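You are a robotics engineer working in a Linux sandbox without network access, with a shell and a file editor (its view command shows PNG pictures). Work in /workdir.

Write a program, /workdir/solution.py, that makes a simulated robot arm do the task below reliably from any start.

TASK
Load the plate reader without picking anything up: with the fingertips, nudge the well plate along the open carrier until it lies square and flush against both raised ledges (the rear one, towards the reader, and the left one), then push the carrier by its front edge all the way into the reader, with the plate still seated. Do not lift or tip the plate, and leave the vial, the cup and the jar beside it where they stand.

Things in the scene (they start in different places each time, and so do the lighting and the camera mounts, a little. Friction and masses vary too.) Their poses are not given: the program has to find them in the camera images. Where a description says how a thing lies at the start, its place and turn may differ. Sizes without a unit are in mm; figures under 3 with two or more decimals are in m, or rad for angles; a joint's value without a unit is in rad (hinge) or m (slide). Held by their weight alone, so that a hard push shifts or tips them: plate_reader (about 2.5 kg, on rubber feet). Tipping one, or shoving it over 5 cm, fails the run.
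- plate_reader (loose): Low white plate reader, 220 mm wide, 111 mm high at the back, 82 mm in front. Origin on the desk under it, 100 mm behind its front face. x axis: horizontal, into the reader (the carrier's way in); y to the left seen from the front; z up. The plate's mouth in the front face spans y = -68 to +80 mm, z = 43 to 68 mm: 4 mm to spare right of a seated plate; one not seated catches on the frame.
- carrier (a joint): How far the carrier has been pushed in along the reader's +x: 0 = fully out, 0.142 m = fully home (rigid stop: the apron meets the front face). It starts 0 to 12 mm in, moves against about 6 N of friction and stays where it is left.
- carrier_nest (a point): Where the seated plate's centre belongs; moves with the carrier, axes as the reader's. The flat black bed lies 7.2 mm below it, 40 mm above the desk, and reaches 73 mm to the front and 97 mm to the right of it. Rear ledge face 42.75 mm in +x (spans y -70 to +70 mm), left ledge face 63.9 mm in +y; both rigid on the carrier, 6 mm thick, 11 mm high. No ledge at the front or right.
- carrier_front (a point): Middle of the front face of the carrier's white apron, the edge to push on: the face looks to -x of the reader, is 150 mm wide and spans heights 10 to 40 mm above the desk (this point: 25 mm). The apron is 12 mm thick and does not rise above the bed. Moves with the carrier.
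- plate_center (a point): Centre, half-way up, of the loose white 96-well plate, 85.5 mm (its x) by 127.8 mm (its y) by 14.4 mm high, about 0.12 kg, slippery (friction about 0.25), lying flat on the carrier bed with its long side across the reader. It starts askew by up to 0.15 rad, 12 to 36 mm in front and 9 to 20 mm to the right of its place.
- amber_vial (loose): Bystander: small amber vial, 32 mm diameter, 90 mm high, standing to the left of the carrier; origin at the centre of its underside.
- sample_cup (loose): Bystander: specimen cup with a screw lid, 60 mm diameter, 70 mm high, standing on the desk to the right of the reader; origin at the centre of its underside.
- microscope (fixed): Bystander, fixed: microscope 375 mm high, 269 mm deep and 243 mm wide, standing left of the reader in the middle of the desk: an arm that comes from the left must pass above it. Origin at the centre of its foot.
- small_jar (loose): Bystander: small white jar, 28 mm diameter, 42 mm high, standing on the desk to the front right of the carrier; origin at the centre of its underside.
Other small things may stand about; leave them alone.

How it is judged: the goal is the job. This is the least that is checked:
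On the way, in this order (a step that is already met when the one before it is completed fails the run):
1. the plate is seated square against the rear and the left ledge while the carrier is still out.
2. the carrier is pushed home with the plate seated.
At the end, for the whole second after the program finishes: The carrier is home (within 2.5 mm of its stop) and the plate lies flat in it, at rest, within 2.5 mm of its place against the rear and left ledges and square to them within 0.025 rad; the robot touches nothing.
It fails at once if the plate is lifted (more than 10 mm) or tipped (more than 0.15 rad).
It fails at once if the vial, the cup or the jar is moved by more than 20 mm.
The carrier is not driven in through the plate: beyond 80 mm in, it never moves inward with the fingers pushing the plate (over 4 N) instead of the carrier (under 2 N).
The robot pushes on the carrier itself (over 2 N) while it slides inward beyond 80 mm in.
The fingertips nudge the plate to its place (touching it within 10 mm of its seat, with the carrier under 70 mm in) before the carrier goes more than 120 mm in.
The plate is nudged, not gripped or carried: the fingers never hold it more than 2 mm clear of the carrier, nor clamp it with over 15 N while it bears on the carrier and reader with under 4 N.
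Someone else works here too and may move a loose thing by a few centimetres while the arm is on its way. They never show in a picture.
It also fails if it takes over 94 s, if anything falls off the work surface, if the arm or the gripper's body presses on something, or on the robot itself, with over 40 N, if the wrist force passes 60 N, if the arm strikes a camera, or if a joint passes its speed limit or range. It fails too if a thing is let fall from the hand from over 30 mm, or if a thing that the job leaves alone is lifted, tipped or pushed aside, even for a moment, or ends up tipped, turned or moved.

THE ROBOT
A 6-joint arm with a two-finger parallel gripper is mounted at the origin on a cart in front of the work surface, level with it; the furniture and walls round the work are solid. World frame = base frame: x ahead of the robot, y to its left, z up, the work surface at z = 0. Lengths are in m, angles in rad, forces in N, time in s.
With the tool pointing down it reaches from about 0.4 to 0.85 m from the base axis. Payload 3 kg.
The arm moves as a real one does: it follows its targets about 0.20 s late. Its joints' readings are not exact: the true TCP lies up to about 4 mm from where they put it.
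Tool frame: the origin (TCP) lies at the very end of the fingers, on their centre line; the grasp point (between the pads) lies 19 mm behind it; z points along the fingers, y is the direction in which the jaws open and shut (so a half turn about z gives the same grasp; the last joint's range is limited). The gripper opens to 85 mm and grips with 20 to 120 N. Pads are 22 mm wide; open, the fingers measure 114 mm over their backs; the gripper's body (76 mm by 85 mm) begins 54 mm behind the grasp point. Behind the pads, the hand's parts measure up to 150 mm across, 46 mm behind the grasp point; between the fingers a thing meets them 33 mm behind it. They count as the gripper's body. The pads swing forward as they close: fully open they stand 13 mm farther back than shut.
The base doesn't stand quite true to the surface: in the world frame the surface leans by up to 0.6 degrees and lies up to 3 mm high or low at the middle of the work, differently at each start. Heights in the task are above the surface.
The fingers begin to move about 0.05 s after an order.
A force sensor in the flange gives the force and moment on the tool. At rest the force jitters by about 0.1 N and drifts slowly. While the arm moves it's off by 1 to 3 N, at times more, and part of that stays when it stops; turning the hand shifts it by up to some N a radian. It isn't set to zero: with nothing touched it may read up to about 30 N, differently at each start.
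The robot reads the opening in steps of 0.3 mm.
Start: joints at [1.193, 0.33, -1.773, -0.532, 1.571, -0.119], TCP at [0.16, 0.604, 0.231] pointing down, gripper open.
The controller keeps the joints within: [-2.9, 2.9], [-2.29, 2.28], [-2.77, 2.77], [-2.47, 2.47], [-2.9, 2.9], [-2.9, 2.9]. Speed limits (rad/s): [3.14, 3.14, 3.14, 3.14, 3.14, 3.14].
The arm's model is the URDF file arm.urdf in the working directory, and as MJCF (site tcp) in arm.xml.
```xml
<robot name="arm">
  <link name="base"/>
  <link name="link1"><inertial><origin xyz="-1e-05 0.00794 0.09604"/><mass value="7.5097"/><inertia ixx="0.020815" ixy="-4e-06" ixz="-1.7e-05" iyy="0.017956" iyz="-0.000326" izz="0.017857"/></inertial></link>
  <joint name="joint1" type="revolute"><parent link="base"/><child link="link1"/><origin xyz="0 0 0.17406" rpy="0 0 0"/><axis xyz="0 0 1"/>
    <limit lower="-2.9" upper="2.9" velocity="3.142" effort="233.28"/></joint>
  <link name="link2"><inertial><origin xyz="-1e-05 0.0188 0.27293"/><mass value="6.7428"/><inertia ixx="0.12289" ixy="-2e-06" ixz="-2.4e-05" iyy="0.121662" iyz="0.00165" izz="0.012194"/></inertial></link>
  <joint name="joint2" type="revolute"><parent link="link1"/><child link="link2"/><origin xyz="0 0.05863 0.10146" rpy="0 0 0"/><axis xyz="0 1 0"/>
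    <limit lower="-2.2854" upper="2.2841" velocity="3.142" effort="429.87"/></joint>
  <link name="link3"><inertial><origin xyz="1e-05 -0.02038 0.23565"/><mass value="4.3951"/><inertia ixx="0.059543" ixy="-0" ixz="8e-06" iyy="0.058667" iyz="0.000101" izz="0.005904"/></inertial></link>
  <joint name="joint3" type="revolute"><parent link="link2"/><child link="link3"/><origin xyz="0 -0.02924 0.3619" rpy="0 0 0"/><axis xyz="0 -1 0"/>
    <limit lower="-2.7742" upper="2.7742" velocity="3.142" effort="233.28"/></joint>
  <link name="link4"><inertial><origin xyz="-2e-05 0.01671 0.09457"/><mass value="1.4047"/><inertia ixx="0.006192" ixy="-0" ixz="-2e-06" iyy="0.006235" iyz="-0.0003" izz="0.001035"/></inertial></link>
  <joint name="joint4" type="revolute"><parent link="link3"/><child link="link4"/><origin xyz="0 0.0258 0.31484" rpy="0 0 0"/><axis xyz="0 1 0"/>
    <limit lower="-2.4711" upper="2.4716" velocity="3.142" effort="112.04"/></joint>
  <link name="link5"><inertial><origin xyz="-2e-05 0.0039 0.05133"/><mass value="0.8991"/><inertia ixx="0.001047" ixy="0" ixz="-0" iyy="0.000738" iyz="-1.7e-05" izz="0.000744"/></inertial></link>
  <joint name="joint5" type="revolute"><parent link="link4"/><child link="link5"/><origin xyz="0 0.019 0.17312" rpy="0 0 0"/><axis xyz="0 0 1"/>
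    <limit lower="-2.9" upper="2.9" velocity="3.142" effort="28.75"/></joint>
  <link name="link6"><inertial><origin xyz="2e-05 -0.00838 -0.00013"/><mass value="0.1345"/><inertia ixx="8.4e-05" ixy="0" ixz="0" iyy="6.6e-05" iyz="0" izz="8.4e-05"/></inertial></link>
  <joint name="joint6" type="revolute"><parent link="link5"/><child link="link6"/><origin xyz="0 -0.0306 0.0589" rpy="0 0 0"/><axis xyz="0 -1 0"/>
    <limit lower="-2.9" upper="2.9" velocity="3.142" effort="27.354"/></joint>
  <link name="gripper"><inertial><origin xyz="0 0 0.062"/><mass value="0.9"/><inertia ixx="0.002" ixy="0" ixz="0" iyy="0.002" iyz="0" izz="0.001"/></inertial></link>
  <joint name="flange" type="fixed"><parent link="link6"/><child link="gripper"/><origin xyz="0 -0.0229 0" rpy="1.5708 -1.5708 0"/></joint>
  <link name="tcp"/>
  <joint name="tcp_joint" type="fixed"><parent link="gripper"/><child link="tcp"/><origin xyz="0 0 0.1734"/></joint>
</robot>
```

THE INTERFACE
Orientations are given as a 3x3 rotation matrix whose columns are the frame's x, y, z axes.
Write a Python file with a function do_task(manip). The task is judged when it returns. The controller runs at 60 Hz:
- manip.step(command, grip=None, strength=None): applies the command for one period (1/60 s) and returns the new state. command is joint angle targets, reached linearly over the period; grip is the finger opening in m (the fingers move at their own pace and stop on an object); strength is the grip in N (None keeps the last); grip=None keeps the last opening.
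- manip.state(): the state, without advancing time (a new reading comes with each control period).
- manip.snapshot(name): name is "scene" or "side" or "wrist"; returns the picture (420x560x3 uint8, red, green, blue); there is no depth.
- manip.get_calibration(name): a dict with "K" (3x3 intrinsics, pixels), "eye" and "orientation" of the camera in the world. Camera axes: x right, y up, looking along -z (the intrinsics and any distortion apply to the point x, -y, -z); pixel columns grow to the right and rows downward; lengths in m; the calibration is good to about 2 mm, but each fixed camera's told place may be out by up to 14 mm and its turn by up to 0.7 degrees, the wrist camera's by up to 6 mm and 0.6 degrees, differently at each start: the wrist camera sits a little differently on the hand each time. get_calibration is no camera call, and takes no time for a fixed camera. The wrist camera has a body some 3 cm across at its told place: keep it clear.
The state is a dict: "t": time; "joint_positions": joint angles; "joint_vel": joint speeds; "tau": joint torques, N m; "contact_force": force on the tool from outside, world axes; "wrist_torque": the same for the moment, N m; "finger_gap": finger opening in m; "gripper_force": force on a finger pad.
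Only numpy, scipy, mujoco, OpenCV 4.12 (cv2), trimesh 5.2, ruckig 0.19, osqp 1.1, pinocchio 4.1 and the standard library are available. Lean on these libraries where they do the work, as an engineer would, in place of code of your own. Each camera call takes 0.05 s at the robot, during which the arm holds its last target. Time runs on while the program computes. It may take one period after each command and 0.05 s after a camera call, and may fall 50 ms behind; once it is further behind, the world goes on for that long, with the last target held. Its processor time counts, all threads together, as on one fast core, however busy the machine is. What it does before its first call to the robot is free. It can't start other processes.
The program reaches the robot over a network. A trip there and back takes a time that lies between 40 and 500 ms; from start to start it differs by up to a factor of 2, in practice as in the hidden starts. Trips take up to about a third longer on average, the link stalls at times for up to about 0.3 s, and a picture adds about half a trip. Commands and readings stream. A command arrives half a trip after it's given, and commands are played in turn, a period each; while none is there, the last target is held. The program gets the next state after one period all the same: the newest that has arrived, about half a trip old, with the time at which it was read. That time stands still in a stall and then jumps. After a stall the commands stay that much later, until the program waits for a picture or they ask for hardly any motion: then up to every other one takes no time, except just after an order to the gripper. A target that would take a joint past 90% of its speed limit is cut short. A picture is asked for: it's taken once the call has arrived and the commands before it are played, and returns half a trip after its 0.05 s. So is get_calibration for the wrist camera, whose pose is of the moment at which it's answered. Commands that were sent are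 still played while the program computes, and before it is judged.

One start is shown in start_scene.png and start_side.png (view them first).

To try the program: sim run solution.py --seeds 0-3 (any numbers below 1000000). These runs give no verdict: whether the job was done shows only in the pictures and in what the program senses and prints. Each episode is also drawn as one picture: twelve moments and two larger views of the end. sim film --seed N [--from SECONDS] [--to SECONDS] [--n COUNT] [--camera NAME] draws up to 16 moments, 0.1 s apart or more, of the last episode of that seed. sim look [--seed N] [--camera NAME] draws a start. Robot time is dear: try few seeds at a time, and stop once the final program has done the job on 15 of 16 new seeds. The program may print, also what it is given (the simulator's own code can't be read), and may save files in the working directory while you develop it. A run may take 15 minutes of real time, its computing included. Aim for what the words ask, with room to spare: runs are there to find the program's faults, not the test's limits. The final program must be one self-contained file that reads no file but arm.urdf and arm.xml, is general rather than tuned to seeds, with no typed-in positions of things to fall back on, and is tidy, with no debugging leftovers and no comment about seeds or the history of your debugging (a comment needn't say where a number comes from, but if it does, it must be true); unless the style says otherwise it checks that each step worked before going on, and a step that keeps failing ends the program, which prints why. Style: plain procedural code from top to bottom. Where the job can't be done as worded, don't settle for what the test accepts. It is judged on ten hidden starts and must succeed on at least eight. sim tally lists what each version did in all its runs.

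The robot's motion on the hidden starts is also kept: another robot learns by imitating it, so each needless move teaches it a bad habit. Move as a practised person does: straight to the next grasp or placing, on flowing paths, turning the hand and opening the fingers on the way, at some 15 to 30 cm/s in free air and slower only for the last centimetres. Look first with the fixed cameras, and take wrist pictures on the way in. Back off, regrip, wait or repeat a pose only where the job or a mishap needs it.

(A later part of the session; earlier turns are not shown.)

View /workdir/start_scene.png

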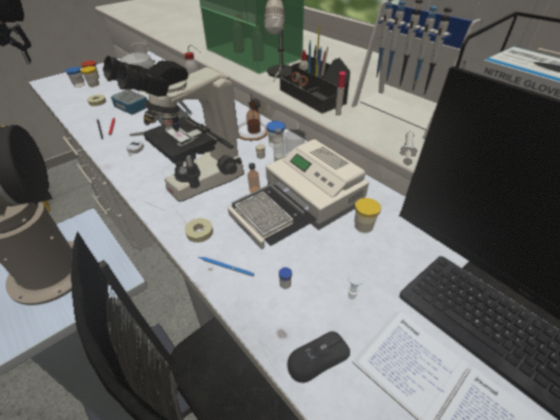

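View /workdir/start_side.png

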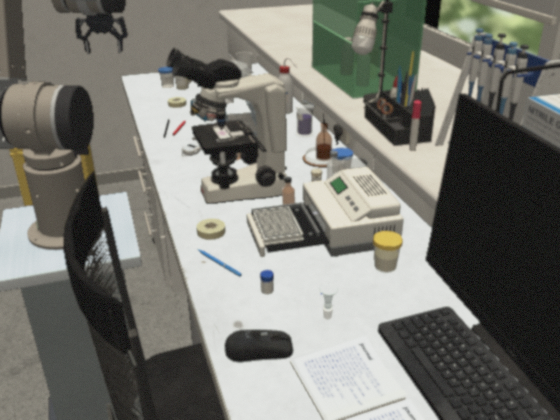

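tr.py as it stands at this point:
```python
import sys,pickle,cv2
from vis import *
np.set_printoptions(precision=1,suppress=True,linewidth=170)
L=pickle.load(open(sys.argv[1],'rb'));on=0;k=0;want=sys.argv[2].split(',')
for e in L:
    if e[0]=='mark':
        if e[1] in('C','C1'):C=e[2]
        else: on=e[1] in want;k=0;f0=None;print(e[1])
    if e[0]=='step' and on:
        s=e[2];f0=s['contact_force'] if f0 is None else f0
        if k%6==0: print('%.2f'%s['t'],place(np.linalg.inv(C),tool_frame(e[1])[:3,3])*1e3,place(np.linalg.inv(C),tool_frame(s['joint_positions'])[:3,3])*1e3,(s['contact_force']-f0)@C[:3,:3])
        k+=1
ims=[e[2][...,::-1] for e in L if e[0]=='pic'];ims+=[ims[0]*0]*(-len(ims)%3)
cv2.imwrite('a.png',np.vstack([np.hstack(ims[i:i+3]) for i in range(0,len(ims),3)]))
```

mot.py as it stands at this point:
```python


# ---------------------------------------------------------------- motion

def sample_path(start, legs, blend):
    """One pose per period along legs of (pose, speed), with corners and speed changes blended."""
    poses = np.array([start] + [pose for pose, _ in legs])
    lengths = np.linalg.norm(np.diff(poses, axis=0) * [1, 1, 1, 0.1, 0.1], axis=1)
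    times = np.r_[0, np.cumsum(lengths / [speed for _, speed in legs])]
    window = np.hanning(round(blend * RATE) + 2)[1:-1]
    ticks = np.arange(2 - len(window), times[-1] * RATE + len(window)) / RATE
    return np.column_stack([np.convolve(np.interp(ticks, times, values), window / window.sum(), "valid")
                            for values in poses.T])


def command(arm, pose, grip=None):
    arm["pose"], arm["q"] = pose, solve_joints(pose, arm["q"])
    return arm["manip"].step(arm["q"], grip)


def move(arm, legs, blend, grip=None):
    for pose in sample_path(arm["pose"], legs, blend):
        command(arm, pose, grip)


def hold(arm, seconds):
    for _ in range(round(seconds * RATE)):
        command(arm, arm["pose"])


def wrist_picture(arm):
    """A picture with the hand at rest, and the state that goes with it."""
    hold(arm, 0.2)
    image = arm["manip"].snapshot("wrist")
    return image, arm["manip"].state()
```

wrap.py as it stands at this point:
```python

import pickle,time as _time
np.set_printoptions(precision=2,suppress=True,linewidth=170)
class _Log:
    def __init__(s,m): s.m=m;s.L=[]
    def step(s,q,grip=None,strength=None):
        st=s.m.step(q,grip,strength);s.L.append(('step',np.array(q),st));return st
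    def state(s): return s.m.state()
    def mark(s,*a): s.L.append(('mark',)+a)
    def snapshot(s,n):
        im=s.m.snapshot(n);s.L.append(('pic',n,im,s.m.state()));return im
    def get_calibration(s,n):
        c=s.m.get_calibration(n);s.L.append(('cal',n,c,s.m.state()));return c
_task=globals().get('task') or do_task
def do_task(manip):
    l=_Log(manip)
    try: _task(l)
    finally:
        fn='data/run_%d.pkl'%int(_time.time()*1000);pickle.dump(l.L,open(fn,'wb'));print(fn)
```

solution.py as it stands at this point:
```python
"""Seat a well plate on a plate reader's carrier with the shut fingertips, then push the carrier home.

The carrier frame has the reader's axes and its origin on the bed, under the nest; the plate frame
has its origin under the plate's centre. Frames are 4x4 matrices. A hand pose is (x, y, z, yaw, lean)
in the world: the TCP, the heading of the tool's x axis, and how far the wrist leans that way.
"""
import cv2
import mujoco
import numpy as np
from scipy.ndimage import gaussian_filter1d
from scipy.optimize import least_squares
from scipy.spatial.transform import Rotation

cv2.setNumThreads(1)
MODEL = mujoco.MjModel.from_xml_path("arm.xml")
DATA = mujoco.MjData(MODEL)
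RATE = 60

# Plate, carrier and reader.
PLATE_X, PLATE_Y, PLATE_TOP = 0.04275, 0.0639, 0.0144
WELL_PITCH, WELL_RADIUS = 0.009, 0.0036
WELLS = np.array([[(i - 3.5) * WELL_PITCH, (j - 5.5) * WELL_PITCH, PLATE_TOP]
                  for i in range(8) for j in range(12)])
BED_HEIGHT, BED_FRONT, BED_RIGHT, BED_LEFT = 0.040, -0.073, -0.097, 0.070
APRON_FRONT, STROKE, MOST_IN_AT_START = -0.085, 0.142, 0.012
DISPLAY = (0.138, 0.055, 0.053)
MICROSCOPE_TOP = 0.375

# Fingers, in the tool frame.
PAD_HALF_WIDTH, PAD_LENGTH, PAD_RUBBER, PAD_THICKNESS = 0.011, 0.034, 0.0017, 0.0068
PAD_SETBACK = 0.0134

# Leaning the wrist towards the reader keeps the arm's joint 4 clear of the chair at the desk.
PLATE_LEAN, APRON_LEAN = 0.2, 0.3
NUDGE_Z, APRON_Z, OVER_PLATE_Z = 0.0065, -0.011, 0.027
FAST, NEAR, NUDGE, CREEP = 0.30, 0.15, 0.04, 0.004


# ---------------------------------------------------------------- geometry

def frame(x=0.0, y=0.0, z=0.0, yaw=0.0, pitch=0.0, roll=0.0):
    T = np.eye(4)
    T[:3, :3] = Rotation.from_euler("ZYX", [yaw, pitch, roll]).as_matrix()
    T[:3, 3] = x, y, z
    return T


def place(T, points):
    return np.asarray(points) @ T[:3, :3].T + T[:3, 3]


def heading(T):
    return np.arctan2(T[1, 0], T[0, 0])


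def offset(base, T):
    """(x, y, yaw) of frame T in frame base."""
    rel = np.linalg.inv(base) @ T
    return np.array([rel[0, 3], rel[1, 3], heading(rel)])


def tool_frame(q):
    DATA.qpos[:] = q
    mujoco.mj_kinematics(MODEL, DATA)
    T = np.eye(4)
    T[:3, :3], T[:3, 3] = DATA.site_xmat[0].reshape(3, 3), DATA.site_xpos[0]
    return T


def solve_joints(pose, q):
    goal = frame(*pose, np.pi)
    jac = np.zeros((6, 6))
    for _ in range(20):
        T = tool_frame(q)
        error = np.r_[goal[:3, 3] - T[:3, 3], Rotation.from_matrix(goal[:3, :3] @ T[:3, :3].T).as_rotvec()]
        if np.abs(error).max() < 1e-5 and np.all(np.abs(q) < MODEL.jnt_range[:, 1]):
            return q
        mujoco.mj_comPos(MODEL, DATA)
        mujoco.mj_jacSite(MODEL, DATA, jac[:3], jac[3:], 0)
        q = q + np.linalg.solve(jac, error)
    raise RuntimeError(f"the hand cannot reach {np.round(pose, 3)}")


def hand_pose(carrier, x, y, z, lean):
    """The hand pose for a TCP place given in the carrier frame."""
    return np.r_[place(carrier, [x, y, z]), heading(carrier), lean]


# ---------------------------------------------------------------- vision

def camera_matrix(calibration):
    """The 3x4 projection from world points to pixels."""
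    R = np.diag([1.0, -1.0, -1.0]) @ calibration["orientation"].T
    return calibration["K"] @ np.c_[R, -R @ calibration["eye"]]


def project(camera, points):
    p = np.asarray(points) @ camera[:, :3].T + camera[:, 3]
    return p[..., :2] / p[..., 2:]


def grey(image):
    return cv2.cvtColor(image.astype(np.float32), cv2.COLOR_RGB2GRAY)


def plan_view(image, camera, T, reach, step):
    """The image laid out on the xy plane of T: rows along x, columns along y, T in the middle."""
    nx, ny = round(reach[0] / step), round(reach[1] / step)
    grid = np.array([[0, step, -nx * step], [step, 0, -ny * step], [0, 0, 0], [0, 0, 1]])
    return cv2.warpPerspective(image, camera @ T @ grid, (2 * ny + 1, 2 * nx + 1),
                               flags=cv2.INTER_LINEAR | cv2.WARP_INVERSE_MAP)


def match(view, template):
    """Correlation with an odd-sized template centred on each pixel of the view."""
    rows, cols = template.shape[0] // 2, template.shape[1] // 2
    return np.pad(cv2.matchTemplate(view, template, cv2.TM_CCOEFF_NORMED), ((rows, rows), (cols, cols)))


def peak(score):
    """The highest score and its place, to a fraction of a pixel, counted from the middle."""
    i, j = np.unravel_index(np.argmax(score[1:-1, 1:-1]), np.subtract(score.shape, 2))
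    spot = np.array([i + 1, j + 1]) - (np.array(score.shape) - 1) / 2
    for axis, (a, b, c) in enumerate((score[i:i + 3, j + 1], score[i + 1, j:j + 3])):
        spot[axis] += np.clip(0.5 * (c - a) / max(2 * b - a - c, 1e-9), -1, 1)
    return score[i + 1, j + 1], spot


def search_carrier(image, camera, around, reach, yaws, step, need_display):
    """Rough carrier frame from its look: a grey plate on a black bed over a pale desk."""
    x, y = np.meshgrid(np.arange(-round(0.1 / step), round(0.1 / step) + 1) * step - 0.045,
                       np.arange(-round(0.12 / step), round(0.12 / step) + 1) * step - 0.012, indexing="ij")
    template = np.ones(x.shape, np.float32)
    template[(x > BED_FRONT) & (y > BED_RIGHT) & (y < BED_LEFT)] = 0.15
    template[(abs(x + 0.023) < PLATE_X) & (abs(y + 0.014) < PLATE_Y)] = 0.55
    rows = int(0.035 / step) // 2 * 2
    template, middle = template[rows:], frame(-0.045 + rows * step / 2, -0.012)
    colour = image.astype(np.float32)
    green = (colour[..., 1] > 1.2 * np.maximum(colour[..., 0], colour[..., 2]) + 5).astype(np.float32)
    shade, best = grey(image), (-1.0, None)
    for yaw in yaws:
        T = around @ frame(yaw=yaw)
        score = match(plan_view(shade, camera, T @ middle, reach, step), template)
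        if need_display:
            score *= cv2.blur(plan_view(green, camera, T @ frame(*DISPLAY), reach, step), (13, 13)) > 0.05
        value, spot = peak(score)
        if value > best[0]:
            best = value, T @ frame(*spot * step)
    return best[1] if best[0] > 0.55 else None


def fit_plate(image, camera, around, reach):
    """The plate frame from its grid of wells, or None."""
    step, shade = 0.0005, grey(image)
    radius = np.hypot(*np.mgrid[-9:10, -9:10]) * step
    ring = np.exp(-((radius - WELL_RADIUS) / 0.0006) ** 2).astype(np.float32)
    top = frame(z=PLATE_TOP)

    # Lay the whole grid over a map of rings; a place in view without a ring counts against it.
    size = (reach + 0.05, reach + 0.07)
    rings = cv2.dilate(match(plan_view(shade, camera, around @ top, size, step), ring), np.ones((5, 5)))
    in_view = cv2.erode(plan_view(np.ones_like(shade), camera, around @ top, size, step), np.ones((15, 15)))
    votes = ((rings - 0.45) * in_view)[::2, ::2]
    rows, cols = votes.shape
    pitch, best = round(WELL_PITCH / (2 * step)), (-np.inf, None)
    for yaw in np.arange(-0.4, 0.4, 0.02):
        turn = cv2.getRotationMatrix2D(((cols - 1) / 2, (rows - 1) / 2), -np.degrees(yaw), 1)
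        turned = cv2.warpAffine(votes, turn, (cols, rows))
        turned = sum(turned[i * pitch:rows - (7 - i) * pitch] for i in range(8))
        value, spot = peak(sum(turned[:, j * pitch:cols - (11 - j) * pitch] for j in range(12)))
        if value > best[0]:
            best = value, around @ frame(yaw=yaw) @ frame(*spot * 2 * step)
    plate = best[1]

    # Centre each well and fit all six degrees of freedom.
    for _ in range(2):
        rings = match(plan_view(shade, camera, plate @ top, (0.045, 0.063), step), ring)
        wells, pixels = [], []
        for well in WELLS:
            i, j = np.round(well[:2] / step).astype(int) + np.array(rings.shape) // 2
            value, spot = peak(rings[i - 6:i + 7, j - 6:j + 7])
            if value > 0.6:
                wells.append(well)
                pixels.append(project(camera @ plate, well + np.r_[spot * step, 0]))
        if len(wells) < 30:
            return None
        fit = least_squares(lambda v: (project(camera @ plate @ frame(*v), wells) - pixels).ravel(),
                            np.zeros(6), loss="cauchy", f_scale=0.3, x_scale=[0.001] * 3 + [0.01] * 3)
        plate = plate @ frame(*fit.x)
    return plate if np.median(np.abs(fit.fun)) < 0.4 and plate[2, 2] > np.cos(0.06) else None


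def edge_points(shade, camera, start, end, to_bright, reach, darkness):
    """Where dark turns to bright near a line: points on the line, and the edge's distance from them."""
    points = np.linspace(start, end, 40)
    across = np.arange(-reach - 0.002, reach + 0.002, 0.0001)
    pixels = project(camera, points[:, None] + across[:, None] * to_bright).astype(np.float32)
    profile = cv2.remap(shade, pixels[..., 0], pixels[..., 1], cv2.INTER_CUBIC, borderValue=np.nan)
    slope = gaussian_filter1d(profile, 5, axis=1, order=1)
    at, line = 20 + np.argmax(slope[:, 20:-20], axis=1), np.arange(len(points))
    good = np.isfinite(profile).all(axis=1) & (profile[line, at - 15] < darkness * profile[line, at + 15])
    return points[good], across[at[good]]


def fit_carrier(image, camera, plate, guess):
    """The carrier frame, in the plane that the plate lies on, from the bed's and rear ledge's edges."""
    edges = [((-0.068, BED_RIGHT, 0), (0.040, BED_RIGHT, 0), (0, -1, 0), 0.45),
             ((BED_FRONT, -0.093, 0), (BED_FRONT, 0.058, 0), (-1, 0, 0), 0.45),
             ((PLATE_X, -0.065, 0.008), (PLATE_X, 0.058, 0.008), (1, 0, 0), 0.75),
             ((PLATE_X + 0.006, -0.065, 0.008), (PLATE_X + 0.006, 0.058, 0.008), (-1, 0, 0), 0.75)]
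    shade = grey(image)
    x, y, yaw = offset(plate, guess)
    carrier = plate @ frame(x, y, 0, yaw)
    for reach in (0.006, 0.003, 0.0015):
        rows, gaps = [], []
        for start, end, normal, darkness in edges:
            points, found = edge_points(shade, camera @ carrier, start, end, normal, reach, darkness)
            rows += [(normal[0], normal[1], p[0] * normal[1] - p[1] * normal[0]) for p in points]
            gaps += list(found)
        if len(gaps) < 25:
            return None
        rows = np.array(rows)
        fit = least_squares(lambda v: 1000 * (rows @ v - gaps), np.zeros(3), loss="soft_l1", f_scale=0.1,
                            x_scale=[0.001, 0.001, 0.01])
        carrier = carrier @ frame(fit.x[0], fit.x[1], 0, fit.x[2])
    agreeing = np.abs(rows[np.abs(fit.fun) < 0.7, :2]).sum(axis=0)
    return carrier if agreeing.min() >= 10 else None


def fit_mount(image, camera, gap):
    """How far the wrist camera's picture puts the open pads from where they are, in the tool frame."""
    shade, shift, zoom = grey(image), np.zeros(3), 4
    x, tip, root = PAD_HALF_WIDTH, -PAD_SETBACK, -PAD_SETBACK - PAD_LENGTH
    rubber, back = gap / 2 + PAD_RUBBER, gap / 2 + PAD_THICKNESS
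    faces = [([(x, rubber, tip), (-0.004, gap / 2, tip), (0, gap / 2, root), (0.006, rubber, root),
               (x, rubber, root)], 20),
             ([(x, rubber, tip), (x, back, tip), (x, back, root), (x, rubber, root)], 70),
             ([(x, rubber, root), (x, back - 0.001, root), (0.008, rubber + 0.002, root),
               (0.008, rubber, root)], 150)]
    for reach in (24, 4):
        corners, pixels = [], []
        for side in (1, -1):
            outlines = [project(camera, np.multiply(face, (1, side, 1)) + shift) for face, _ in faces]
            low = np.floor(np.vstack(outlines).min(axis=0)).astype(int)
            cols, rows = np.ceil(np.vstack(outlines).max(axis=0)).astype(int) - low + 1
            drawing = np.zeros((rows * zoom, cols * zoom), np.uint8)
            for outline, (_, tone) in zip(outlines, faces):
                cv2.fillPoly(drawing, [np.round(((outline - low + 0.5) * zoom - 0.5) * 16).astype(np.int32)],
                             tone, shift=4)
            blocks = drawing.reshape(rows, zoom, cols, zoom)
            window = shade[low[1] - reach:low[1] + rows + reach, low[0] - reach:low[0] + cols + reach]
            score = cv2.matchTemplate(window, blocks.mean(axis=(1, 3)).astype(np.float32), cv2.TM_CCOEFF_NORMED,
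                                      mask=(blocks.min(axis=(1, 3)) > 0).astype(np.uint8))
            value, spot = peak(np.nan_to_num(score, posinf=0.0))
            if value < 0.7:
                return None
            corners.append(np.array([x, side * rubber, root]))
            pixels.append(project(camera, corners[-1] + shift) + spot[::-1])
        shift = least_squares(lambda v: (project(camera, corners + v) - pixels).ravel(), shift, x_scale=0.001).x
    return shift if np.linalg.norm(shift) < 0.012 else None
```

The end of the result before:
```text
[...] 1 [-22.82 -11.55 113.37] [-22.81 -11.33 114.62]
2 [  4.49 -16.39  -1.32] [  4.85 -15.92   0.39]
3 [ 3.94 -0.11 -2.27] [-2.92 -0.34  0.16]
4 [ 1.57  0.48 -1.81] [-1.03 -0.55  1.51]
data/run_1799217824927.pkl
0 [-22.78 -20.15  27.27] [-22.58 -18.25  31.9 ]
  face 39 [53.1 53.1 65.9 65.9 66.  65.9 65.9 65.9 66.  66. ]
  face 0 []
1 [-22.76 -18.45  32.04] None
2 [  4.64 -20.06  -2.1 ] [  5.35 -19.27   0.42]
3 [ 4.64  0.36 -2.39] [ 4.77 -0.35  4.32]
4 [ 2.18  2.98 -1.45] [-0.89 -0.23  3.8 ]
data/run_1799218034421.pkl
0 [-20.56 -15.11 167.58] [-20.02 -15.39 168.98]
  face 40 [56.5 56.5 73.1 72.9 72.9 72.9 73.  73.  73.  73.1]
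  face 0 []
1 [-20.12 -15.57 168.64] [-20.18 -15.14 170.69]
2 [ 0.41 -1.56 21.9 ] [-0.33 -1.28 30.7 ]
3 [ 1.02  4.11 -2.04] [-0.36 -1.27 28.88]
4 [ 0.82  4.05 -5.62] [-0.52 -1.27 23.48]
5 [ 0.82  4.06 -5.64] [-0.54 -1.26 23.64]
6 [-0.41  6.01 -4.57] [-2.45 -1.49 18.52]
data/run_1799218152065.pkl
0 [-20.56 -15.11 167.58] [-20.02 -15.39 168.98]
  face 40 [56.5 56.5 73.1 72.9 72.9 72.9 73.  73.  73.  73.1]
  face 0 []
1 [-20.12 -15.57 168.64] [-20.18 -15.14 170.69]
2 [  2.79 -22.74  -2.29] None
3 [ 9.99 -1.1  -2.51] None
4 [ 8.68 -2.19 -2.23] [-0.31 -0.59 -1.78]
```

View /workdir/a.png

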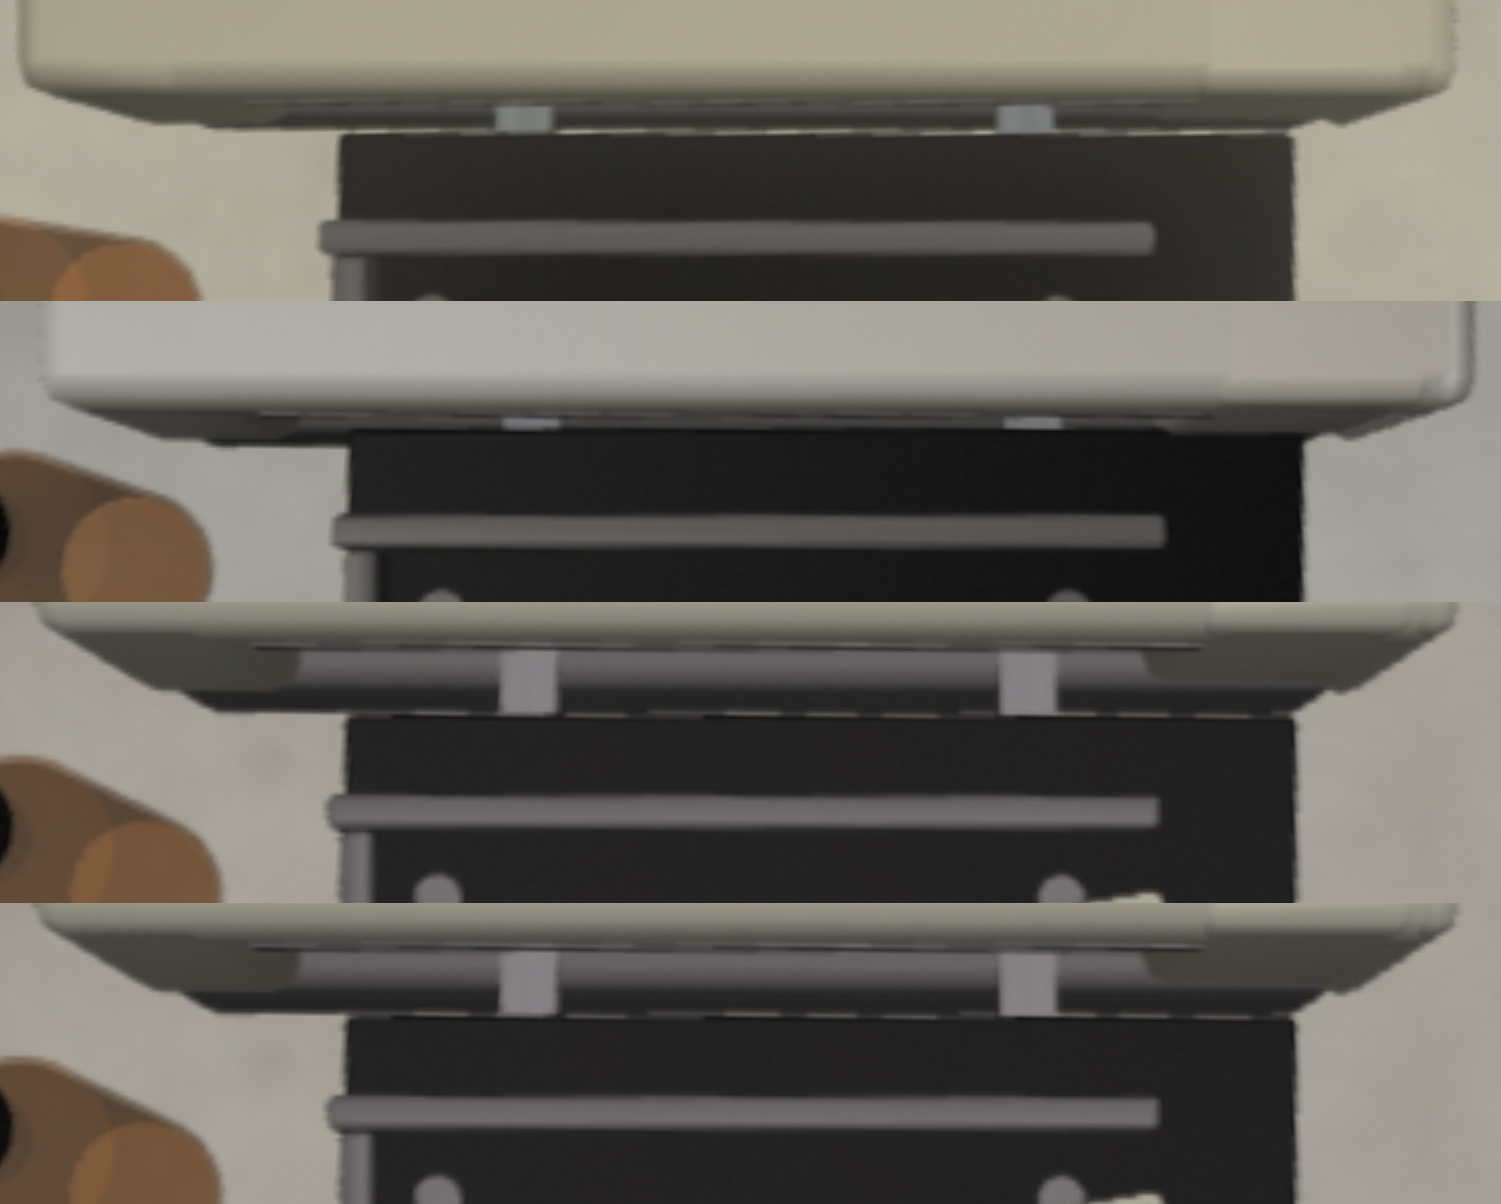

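```bash
cd /workdir; python - <<'E'
s=open('vis.py').read()
a=s.index("APRON_FRONT, STROKE");b=s.index("# ---------------------------------------------------------------- geometry")
s=s[:a]+'''APRON_THICKNESS, STROKE, MOST_IN_AT_START = 0.012, 0.142, 0.012
PLINTH_INSET = 0.0045               # the reader's dark base stands this far behind its front face
DISPLAY = (0.138, 0.055, 0.053)     # the reader's green display, in the carrier frame
MICROSCOPE_TOP = 0.375
SEAT_TOLERANCE = (0.0013, 0.0013, 0.012)

# Fingers. The visible end of an open pad lies PAD_SETBACK behind the TCP.
PAD_HALF_WIDTH, PAD_LENGTH, PAD_RUBBER, PAD_THICKNESS = 0.011, 0.034, 0.0017, 0.0068
PAD_SETBACK, FINGER_THICKNESS = 0.0164, 0.0145

# Leaning the wrist towards the reader lifts the arm's joint 4 clear of the chair at the desk;
# leaning it away keeps the hand clear of the reader's front face.
PLATE_LEAN, APRON_LEAN, AWAY_LEAN = 0.2, 0.3, -0.1
NUDGE_Z, APRON_Z, OVER_PLATE_Z = 0.0085, -0.011, 0.027      # TCP heights over the bed
FAST, NEAR, SLIDE, NUDGE, PRESS, CREEP = 0.30, 0.18, 0.08, 0.035, 0.015, 0.004
FORCE_LIMIT = 25.0
ATTEMPTS = 3


'''+s[b:]
s=s.replace('''def fit_carrier(image, camera, plate, guess):
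    """The carrier frame, in the plane that the plate lies on, from the bed's and rear ledge's edges."""''','''def fit_carrier(image, camera, plate, guess):
    """The carrier frame, in the plane that the plate lies on, from the bed's and rear ledge's edges, or None."""''')
s=s.replace('''def fit_mount(image, camera, gap):
    """How far the wrist camera's picture puts the open pads from where they are, in the tool frame."""''','''def front_face_range(image, camera, carrier):
    """The least and the most x that the reader's front face can have in the carrier frame."""
    farthest = BED_FRONT + STROKE
    middle = farthest - MOST_IN_AT_START / 2
    _, found = edge_points(grey(image), camera @ carrier, (middle + PLINTH_INSET, 0.086, -BED_HEIGHT),
                           (middle + PLINTH_INSET, 0.100, -BED_HEIGHT), (-1, 0, 0), 0.009, 0.7)
    if len(found) < 25 or np.ptp(np.percentile(found, [20, 80])) > 0.001:
        return np.array([farthest - MOST_IN_AT_START, farthest])
    return np.full(2, middle - np.median(found))


def fit_mount(image, camera, gap):
    """The shift, in the tool frame, that lays the open pads on their place in the wrist picture, or None."""''')
m=open('mot.py').read()
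m=m.replace('''    return arm["manip"].step(arm["q"], grip)
''','''    state = arm["manip"].step(arm["q"], grip)
    if np.linalg.norm(state["contact_force"] - arm["zero"]) > FORCE_LIMIT:
        raise RuntimeError(f"the hand met an obstacle near {np.round(pose[:3], 3)}")
    return state
''').replace('''    """A picture with the hand at rest, and the state that goes with it."""
    hold(arm, 0.2)
    image = arm["manip"].snapshot("wrist")
    return image, arm["manip"].state()
''','''    """A picture with the hand at rest in free air, and the tool frame that goes with it."""
    hold(arm, 0.2)
    image = arm["manip"].snapshot("wrist")
    state = arm["manip"].state()
    arm["zero"] = state["contact_force"]
    return image, tool_frame(state["joint_positions"])
''')
t='''

# ---------------------------------------------------------------- the job

def pad_lead(lean, depth):
    """How far ahead of the TCP the leaning pads meet a top edge that lies `depth` above the TCP."""
    return PAD_HALF_WIDTH / np.cos(lean) + depth * np.tan(lean)


def overview_pose(carrier):
    return hand_pose(carrier, -0.06, -0.025, 0.15, AWAY_LEAN)


def before_plate(x, y, yaw):
    """The TCP's (x, y) a little before the middle of the plate's front edge, in the carrier frame."""
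    return x - PLATE_X - pad_lead(PLATE_LEAN, PLATE_TOP - NUDGE_Z) - 0.012, y - PLATE_X * np.sin(yaw)


def find_reader(manip):
    """A rough carrier frame from a fixed camera, sought over the whole desk within the arm's reach."""
    for name in ("scene", "side"):
        carrier = search_carrier(manip.snapshot(name), camera_matrix(manip.get_calibration(name)),
                                 frame(0.55, 0, BED_HEIGHT), (0.45, 0.7), np.arange(-0.7, 0.71, 0.07), 0.004, True)
        if carrier is not None:
            return carrier
    raise RuntimeError("neither fixed camera shows the reader with its carrier out")


def fly_over_microscope(arm, goal):
    rise, fall = (arm["pose"] + share * (goal - arm["pose"]) for share in (0.25, 0.9))
    rise[2] = fall[2] = MICROSCOPE_TOP + 0.07
    move(arm, [(rise, FAST), (fall, FAST), (goal, FAST)], 1.0)


def calibrate_wrist_camera(arm):
    """Correct the camera's told mount by the open pads; returns the picture used and its tool frame."""
    for _ in range(ATTEMPTS):
        image, tool = wrist_picture(arm)
        shift = fit_mount(image, arm["mount"], arm["manip"].state()["finger_gap"])
        if shift is not None:
            arm["mount"] = arm["mount"] @ frame(*shift)
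            return image, tool
    raise RuntimeError("the wrist camera does not show the finger pads")


def approach_plate(arm, rough):
    """Measure from above and come down before the plate; returns the carrier, the plate on it and the face."""
    image, tool = calibrate_wrist_camera(arm)
    for attempt in range(ATTEMPTS):
        if attempt:
            move(arm, [(overview_pose(rough), NEAR)], 0.5)
            image, tool = wrist_picture(arm)
        camera = arm["mount"] @ np.linalg.inv(tool)
        found = search_carrier(image, camera, rough, (0.17, 0.2), np.arange(-0.24, 0.25, 0.03), 0.002, False)
        rough = find_reader(arm["manip"]) if found is None else found
        plate = fit_plate(image, camera, rough @ frame(-0.023, -0.014), 0.05)
        carrier = None if plate is None else fit_carrier(image, camera, plate, rough)
        if carrier is None:
            print("The plate and the carrier were not made out; looking again.")
            continue
        face, lie = front_face_range(image, camera, carrier), offset(carrier, plate)

        # Just above the plate, make sure that nothing has moved, and take up the arm's own error.
        move(arm, [(hand_pose(carrier, *before_plate(*lie), OVER_PLATE_Z, PLATE_LEAN), NEAR)], 0.5, grip=0.0)
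        image, tool = wrist_picture(arm)
        close = fit_plate(image, arm["mount"] @ np.linalg.inv(tool), plate, 0.02)
        if close is not None and np.all(np.abs(offset(plate, close)) < (0.005, 0.005, 0.03)):
            return close @ np.linalg.inv(plate) @ carrier, lie, face
        print("The plate has moved; looking again.")
    raise RuntimeError("the plate could not be located")


def sweep_into_corner(arm, carrier, lie):
    """Push the plate square against the rear ledge, then slide it along that ledge to the left one.

    The fingers keep advancing while they slide, so the carrier's friction sets the pressure: enough for
    the pads to carry the plate along, and they slip once it meets the left ledge.
    """
    x, y = before_plate(*lie)
    flush = -PLATE_X - pad_lead(PLATE_LEAN, PLATE_TOP - NUDGE_Z)
    end_y = 0.010
    end_x = flush + 0.0025 + 0.12 * (end_y - y)
    legs = [(x, y, NUDGE_Z, SLIDE), (flush - 0.002, y, NUDGE_Z, NUDGE), (flush + 0.0025, y, NUDGE_Z, PRESS),
            (end_x, end_y, NUDGE_Z, PRESS), (end_x - 0.010, end_y, NUDGE_Z, NUDGE),
            (end_x - 0.042, -0.015, OVER_PLATE_Z, NEAR)]
    move(arm, [(hand_pose(carrier, *leg[:3], PLATE_LEAN), leg[3]) for leg in legs], 0.3)


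def nudge_from_right(arm, carrier, lie):
    """Push the plate's right edge until it all but meets the left ledge; returns how it then lies."""
    x, y, yaw = lie
    touch = -PLATE_Y - FINGER_THICKNESS
    short = -0.0005 - PLATE_X * abs(yaw)
    legs = [(x, touch + y - 0.010, OVER_PLATE_Z, NEAR), (x, touch + y - 0.010, NUDGE_Z, SLIDE),
            (x, touch + short, NUDGE_Z, PRESS), (x, touch + short - 0.008, NUDGE_Z, NUDGE),
            (x, touch + short - 0.008, OVER_PLATE_Z, SLIDE), (*before_plate(x, short, yaw), OVER_PLATE_Z, NEAR)]
    move(arm, [(hand_pose(carrier, *leg[:3], PLATE_LEAN), leg[3]) for leg in legs], 0.3)
    return x, short, yaw


def inspect_seat(arm, carrier):
    """The carrier frame, which the sweep has pushed in a little, and how the plate now lies on it."""
    for _ in range(ATTEMPTS):
        image, tool = wrist_picture(arm)
        camera = arm["mount"] @ np.linalg.inv(tool)
        plate = fit_plate(image, camera, carrier, 0.03)
        if plate is not None:
            found = fit_carrier(image, camera, plate, carrier @ frame(max(offset(carrier, plate)[0], 0)))
            if found is not None:
                return found, offset(found, plate)
    raise RuntimeError("the wrist camera does not show whether the plate is seated")


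def seat_plate(arm, carrier, lie):
    """Returns the carrier frame once the camera shows the plate against both ledges."""
    for attempt in range(ATTEMPTS):
        if attempt and lie[1] < -0.003:
            lie = nudge_from_right(arm, carrier, lie)
        sweep_into_corner(arm, carrier, lie)
        carrier, lie = inspect_seat(arm, carrier)
        print(f"The plate lies {-1000 * lie[0]:.1f} mm from the rear ledge, {-1000 * lie[1]:.1f} mm from the "
              f"left one and {lie[2]:.3f} rad askew.")
        if np.all(np.abs(lie) < SEAT_TOLERANCE):
            return carrier
    raise RuntimeError("the plate would not seat, so the carrier was left out")


def push_home(arm, carrier, face):
    """Push the apron until the carrier meets its stop, then draw back."""
    apron = BED_FRONT - APRON_THICKNESS
    touch = apron - pad_lead(APRON_LEAN, -APRON_Z)
    nearest, farthest = face - APRON_THICKNESS - PAD_HALF_WIDTH
    # The tip sinks as the hand straightens, so that the pads do not rub the carrier upwards.
    legs = [(touch - 0.010, 0, 0.010, APRON_LEAN, SLIDE), (touch - 0.010, 0, APRON_Z, APRON_LEAN, SLIDE),
            (touch + 0.004, 0, APRON_Z, APRON_LEAN, 0.025),
            ((touch + nearest) / 2, 0, APRON_Z, (APRON_LEAN + AWAY_LEAN) / 2, SLIDE),
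            (nearest - 0.009, 0, APRON_Z - 0.003, AWAY_LEAN, SLIDE),
            (nearest - 0.001, 0, APRON_Z - 0.005, AWAY_LEAN, PRESS),
            (farthest + 0.010, 0, APRON_Z - 0.007, AWAY_LEAN, CREEP)]
    path = sample_path(arm["pose"], [(hand_pose(carrier, *leg[:4]), leg[4]) for leg in legs], 0.4)

    # The stop shows as a step in the force, on top of the carrier's friction.
    to_carrier, forces, felt = np.linalg.inv(carrier), [], False
    for pose in [*path] + [path[-1]] * (RATE // 2):
        state = command(arm, pose)
        forces.append((arm["zero"] - state["contact_force"]) @ carrier[:3, 0])
        reached = (to_carrier @ tool_frame(state["joint_positions"]))[0, 3]
        felt = reached > nearest - 0.003 and np.mean(forces[-3:]) > np.median(forces[-RATE:]) + 2.2
        if felt:
            break
    x, _, z = place(to_carrier, arm["pose"][:3])
    move(arm, [(hand_pose(carrier, x - 0.02, 0, z, AWAY_LEAN), SLIDE),
               (hand_pose(carrier, x - 0.06, 0, 0.05, AWAY_LEAN), NEAR)], 0.3)
    hold(arm, 0.2)
    if not felt and (reached < farthest + 0.003 or forces[-1] < 3.0):
        raise RuntimeError("the carrier did not reach its stop")
    print(f"The carrier is home: {forces[-1]:.1f} N against {np.median(forces[-RATE:]):.1f} N while sliding, "
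          f"{1000 * (reached - farthest):+.1f} mm from the expected stop.")


def do_task(manip):
    state = manip.state()
    tool = tool_frame(state["joint_positions"])
    arm = {"manip": manip, "q": state["joint_positions"], "zero": state["contact_force"],
           "pose": np.r_[tool[:3, 3], heading(tool), 0.0],
           "mount": camera_matrix(manip.get_calibration("wrist")) @ tool}
    try:
        rough = find_reader(manip)
        fly_over_microscope(arm, overview_pose(rough))
        carrier, lie, face = approach_plate(arm, rough)
        seated = seat_plate(arm, carrier, lie)
        push_home(arm, seated, face - offset(carrier, seated)[0])
    except RuntimeError as reason:
        print(f"Stopped: {reason}.")
'''
open('solution.py','w').write(s+m+t)
E
python - <<'E'
s=open('/workdir/wrap.py').read()
s=s.replace("try: _task(l)","try: _task(l);l.snapshot('wrist');l.snapshot('scene')")
s+='''
_ph,_sw=push_home,sweep_into_corner
def push_home(arm,c,f): arm['manip'].mark('C',c);arm['manip'].mark('home');print('face',f*1e3);_ph(arm,c,f);arm['manip'].mark('end')
def sweep_into_corner(arm,c,l): arm['manip'].mark('C',c);arm['manip'].mark('front');print('lie',np.array(l)*1e3,'C',c[:3,3]*1e3,heading(c));_sw(arm,c,l);hold(arm,0);arm['manip'].mark('end')
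'''
open('/workdir/wrap.py','w').write(s)
E
cat solution.py wrap.py > dev.py; sim run dev.py --seeds 3-6 | tee o.txt; python tr.py $(grep -o 'data/run.*pkl' o.txt | sed -n 2p) front,home
```

```text
seed 3: ran (21.73 s, 0.5 s of it while the program computed)
  peaks (forces smoothed over 0.04 s; joint_speed as a share of its limit): {'wrist_N': 18.11, 'joint_speed': 0.36}
  printed:
    lie [-20.02 -15.39 169.  ] C [ 492.54 -191.77   37.44] -0.12017107094313974
    The plate lies 0.3 mm from the rear ledge, 0.5 mm from the left one and -0.000 rad askew.
    face [62.03 62.03]
    The carrier is home: 11.6 N against 6.8 N while sliding, +0.0 mm from the expected stop.
    data/run_1799218440616.pkl
seed 4: ran (22.14 s, 0.37 s of it while the program computed)
  peaks (forces smoothed over 0.04 s; joint_speed as a share of its limit): {'wrist_N': 16.32, 'joint_speed': 0.38}
  printed:
    lie [-26.9  -11.75 211.67] C [ 473.57 -183.4    42.07] -0.25422316806598655
    The plate lies 0.3 mm from the rear ledge, 0.4 mm from the left one and -0.000 rad askew.
    face [60.13 60.13]
    The carrier is home: 12.3 N against 7.7 N while sliding, +0.3 mm from the expected stop.
    data/run_1799218443270.pkl
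seed 5: ran (20.99 s, 0.38 s of it while the program computed)
  peaks (forces smoothed over 0.04 s; joint_speed as a share of its limit): {'wrist_N': 11.95, 'joint_speed': 0.38}
  printed:
    lie [-20.15 -16.42 -35.71] C [ 465.19 -211.33   41.14] -0.20883660279889119
    The plate lies 0.2 mm from the rear ledge, 0.6 mm from the left one and -0.001 rad askew.
    face [65.9 65.9]
    The carrier is home: 12.2 N against 9.2 N while sliding, -0.3 mm from the expected stop.
    data/run_1799218441679.pkl
seed 6: ran (25.02 s, 0.28 s of it while the program computed)
  peaks (forces smoothed over 0.04 s; joint_speed as a share of its limit): {'wrist_N': 12.82, 'joint_speed': 0.36}
  printed:
    lie [-28.34 -13.18 153.62] C [ 471.64 -260.22   43.26] -0.17573527767596347
    The plate lies 0.2 mm from the rear ledge, 2.3 mm from the left one and 0.000 rad askew.
    lie [-0.2  -2.31  0.02] C [ 474.35 -264.61   45.02] -0.1793656619714542
    The plate lies 0.3 mm from the rear ledge, 0.4 mm from the left one and 0.000 rad askew.
    face [53.23 53.23]
    The carrier is home: 9.4 N against 6.1 N while sliding, +0.9 mm from the expected stop.
    data/run_1799218448856.pkl
seed 3 drawn, picture: /workdir/pics/film_19_3.png
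seed 4 drawn, picture: /workdir/pics/film_19_4.png
seed 5 drawn, picture: /workdir/pics/film_19_5.png
seed 6 drawn, picture: /workdir/pics/film_19_6.png
4 run
front
8.70 [-95.  -21.4  26.4] [-95.2 -21.5  26.5] [0. 0. 0.]
8.76 [-95.  -21.4  25.3] [-95.1 -21.4  26.5] [-0.1 -0.3  0.2]
8.90 [-94.7 -21.2  20.2] [-95.1 -21.4  26.4] [-0.  -0.3  0.3]
9.01 [-94.1 -20.9  12.9] [-95.1 -21.4  26.4] [-0.2 -0.6  0.1]
9.10 [-92.1 -20.8   9. ] [-95.1 -21.4  26.4] [-0.  -0.1  0.5]
9.16 [-88.8 -20.7   8.5] [-95.1 -21.4  26.3] [-0.2 -0.2  0.5]
9.28 [-85.3 -20.7   8.5] [-96.  -21.   24.3] [ 0.2 -0.6  0.9]
9.37 [-81.8 -20.7   8.5] [-94.9 -21.2  21.6] [-0.2  0.1  0.7]
9.45 [-78.3 -20.7   8.5] [-93.1 -21.6  19.2] [-0.1  0.   1. ]
9.61 [-74.8 -20.7   8.5] [-91.3 -21.4  12.7] [ 0.3 -0.5  0.2]
9.67 [-71.3 -20.7   8.5] [-91.6 -20.8  10.5] [0.4 0.4 0.9]
9.80 [-67.8 -20.7   8.5] [-90.1 -20.    7.7] [-0.  -0.5  0.4]
9.91 [-64.3 -20.7   8.5] [-84.5 -20.8   8.6] [-1.1 -0.   0.1]
10.01 [-60.8 -20.7   8.5] [-79.7 -21.4   9.4] [-0.7 -0.1  0.3]
10.10 [-57.7 -20.7   8.5] [-77.  -21.3   9. ] [-1.2  0.5  0. ]
10.21 [-55.7 -20.7   8.5] [-73.5 -21.4   8.8] [-0.8  0.8  0.7]
10.31 [-54.2 -20.7   8.5] [-70.2 -21.4   8.7] [-0.9 -0.1  0.4]
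10.39 [-53.  -20.4   8.5] [-67.5 -21.4   8.6] [-1.3  0.1 -0.1]
10.48 [-52.5 -19.3   8.5] [-64.2 -21.1   8.6] [-1.4  0.2  0.4]
10.59 [-52.3 -17.8   8.5] [-60.6 -21.    8.6] [-1.5  0.3  0.2]
10.69 [-52.1 -16.3   8.5] [-58.  -20.9   8.5] [-1.5  0.2  0.4]
10.81 [-52.  -14.8   8.5] [-55.9 -20.8   8.4] [-6.9 -0.3  3.1]
10.90 [-51.8 -13.3   8.5] [-54.6 -20.7   8.4] [-7.4 -1.   4. ]
10.98 [-51.6 -11.8   8.5] [-53.8 -20.4   8.4] [-6.5 -2.3  3.1]
11.08 [-51.4 -10.4   8.5] [-53.2 -19.5   8.4] [-6.7 -2.4  3.5]
11.19 [-51.2  -8.9   8.5] [-52.8 -18.2   8.4] [-6.5 -2.8  3.2]
11.28 [-51.1  -7.4   8.5] [-52.6 -17.2   8.4] [-6.9 -2.8  3.8]
11.38 [-50.9  -5.9   8.5] [-52.5 -15.8   8.3] [-7.1 -2.6  3.6]
11.51 [-50.7  -4.4   8.5] [-52.2 -13.8   8.3] [-6.2 -2.5  3. ]
11.60 [-50.5  -2.9   8.5] [-52.  -12.4   8.2] [-6.4 -3.   3. ]
11.69 [-50.4  -1.4   8.5] [-51.9 -11.1   8.2] [-6.2 -2.9  2.9]
11.81 [-50.2   0.1   8.5] [-51.7  -9.3   8.1] [-5.8 -2.8  3.7]
11.91 [-50.    1.6   8.5] [-51.5  -7.8   8.1] [-6.3 -3.1  3.5]
12.01 [-49.8   3.    8.5] [-51.3  -6.3   8. ] [-6.  -3.1  3.1]
12.11 [-49.6   4.5   8.5] [-51.2  -4.8   8. ] [-6.  -3.1  3.2]
12.18 [-49.5   6.    8.5] [-51.1  -3.8   7.9] [-6.4 -2.4  3.4]
12.28 [-49.3   7.5   8.5] [-51.   -2.3   7.9] [-5.9 -2.9  2. ]
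12.32 [-49.2   9.    8.5] [-50.9  -1.7   7.8] [-6.5 -2.9  2. ]
12.41 [-50.5   9.8   8.5] [-50.8  -0.4   7.8] [-6.3 -3.1  2. ]
12.53 [-53.6  10.    8.5] [-50.7   1.5   7.7] [-6.1 -3.4  1.6]
12.70 [-57.7   9.4   8.9] [-50.5   3.9   7.6] [-6.5 -3.2  2.1]
12.80 [-65.7   4.5  12.5] [-50.3   5.4   7.6] [-6.2 -3.7  1.6]
12.86 [-77.9  -4.8  19.5] [-50.3   6.2   7.5] [-6.4 -3.2  1.5]
12.96 [-87.9 -12.6  25.2] [-50.1   7.5   7.5] [-6.6 -3.4  1.4]
13.11 [-90.9 -14.9  27. ] [-50.2   8.1   7.5] [-2.9 -2.3  2.3]
end
home
13.92 [-92.7 -10.6  23.8] [-91.8  -9.9  23.8] [0. 0. 0.]
13.97 [-93.1 -10.4  23.6] [-92.1 -10.2  23.8] [-0.   0.4 -0.1]
14.08 [-95.1  -9.2  21.9] [-92.4 -10.4  23.9] [0.3 0.1 0.1]
14.18 [-99.3  -6.6  18.6] [-92.6 -10.5  23.9] [-0.1 -0.   0. ]
14.26 [-104.3   -3.5   14.3] [-92.6 -10.5  23.8] [0.1 0.3 0.1]
14.37 [-108.2   -1.1    9.1] [-92.7 -10.6  23.8] [0.3 0.  0.2]
14.46 [-109.7   -0.1    2.3] [-93.  -10.5  23.6] [ 0.2 -0.2  0.3]
14.51 [-109.7    0.    -5. ] [-93.6 -10.5  23.2] [ 0.4 -0.3  0.7]
14.68 [-108.7    0.    -9.6] [-100.9   -9.3   18.3] [-0.8 -0.3 -0.8]
14.81 [-106.6    0.   -10.9] [-104.4   -6.5   15.6] [ 0.1 -1.2  0.7]
14.91 [-104.1    0.   -11. ] [-105.9   -4.1   13. ] [ 0.5 -0.7  0.1]
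15.00 [-101.6    0.   -11. ] [-108.4   -2.1    7.1] [ 0.2 -0.8  0.9]
15.10 [-99.1   0.  -11. ] [-110.5   -0.5   -0.6] [-0.1 -0.3  0.2]
15.21 [-95.6   0.  -11. ] [-109.8   -0.    -6.2] [ 0.5 -0.2  0.5]
15.30 [-90.1   0.  -11. ] [-108.3    0.1   -9. ] [ 0.1  0.3 -0.1]
15.39 [-82.8   0.  -11. ] [-106.1    0.   -10.2] [-0.  -0.5  0.9]
15.48 [-75.1   0.  -11. ] [-103.7   -0.1  -10.6] [-0.7 -0.5  0.4]
15.61 [-67.5   0.  -11. ] [-99.6  -0.5 -10.4] [-0.4 -0.1  0.5]
15.71 [-59.8   0.  -11. ] [-97.1  -0.6 -10.9] [-0.4 -0.7  0.7]
15.79 [-52.2   0.  -11. ] [-94.6  -0.8 -11.6] [-8.1  1.4  3.4]
15.89 [-44.6   0.  -11. ] [-88.7  -0.7 -11.7] [-7.1  0.5  2.1]
15.97 [-36.9   0.  -11. ] [-83.4  -0.7 -11.8] [-7.9  1.   0.6]
16.08 [-29.3   0.  -11.2] [-76.4  -0.7 -12. ] [-8.1  0.4 -0.2]
16.18 [-21.7   0.  -11.5] [-69.5  -0.7 -12.1] [-8.7  0.8 -1.8]
16.26 [-14.1   0.  -11.9] [-64.   -0.7 -12.2] [-7.5  0.2 -3.2]
16.32 [ -6.6   0.  -12.3] [-59.2  -0.7 -12.3] [-8.   0.3 -3.9]
16.42 [  1.    0.  -12.6] [-52.6  -0.6 -12.5] [-8.4  0.6 -4.8]
16.61 [  8.6   0.  -13. ] [-38.3  -0.6 -12.7] [-7.2 -0.3 -6.1]
16.71 [ 16.1   0.  -13.4] [-30.8  -0.6 -13. ] [-7.6  0.1 -6.6]
16.80 [ 23.1   0.  -13.8] [-23.7  -0.7 -13.3] [-8.1  0.5 -5.8]
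16.90 [ 27.9   0.  -14.2] [-16.1  -0.6 -13.6] [-8.5  0.7 -5.2]
17.00 [ 30.2   0.  -14.5] [ -9.1  -0.6 -13.9] [-8.6  1.  -4.7]
17.10 [ 31.6   0.  -14.9] [ -2.   -0.6 -14.1] [-8.5  0.9 -4.3]
17.19 [ 33.1   0.  -15.2] [  4.8  -0.6 -14.4] [-8.4  1.3 -2.8]
17.27 [ 34.5   0.  -15.6] [ 10.4  -0.7 -14.5] [-8.9  1.  -2.3]
17.35 [ 35.7   0.  -15.9] [ 16.4  -0.7 -14.7] [-8.3  2.  -0.9]
17.41 [ 36.4   0.  -16.1] [ 20.   -0.7 -14.9] [-8.1  1.1 -0.6]
17.51 [ 36.9   0.  -16.1] [ 24.7  -0.7 -15. ] [-7.8  2.1  1.4]
17.68 [ 37.3   0.  -16.2] [ 29.6  -0.7 -15.3] [-7.3  2.   4.4]
17.77 [ 37.7   0.  -16.3] [ 31.6  -0.7 -15.4] [-7.3  2.2  5.4]
17.88 [ 38.1   0.  -16.4] [ 33.6  -0.7 -15.3] [-8.1  2.5  3.9]
17.99 [ 38.5   0.  -16.4] [ 35.2  -0.7 -15.2] [-7.6  2.6  1.7]
18.10 [ 38.9   0.  -16.5] [ 36.4  -0.7 -15.2] [-7.7  1.9  0.1]
18.20 [ 39.2   0.  -16.6] [ 37.1  -0.7 -15.1] [-7.3  2.  -1.4]
18.31 [ 39.5   0.  -16.6] [ 37.5  -0.7 -15.2] [-14.9   2.3   1.5]
18.38 [ 38.    0.  -16.6] [ 37.8  -0.8 -15.2] [-14.4   1.3   0.9]
18.49 [ 32.1   0.  -16.6] [ 38.2  -0.8 -15.3] [-17.6   0.9   4.4]
18.59 [ 24.1   0.  -15.9] [ 38.6  -0.9 -15.2] [-16.3   0.4   3.6]
18.68 [15.5  0.  -9. ] [ 39.   -0.9 -15.3] [-16.8   0.2   4.5]
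18.81 [6.4 0.  5.2] [ 39.5  -1.  -15.3] [-16.6   0.1   5.1]
18.90 [-2.9  0.  20.7] [ 39.5  -1.  -15.3] [-17.    0.1   5.1]
19.00 [-12.1   0.   36. ] [ 39.   -0.8 -15.5] [-1.1 -0.5 -1.2]
19.08 [-18.8   0.   47.1] [ 34.8   0.3 -16.6] [-0.3 -0.7 -1.1]
19.21 [-20.5   0.   50. ] [ 24.6   2.9 -16.3] [-1.2 -0.4 -2. ]
19.31 [-20.5   0.   50. ] [17.4  2.2 -6.9] [-0.6 -0.8 -2.4]
19.41 [-20.5   0.   50. ] [10.2  1.5  6.7] [-1.5 -0.6 -1.7]
end
```

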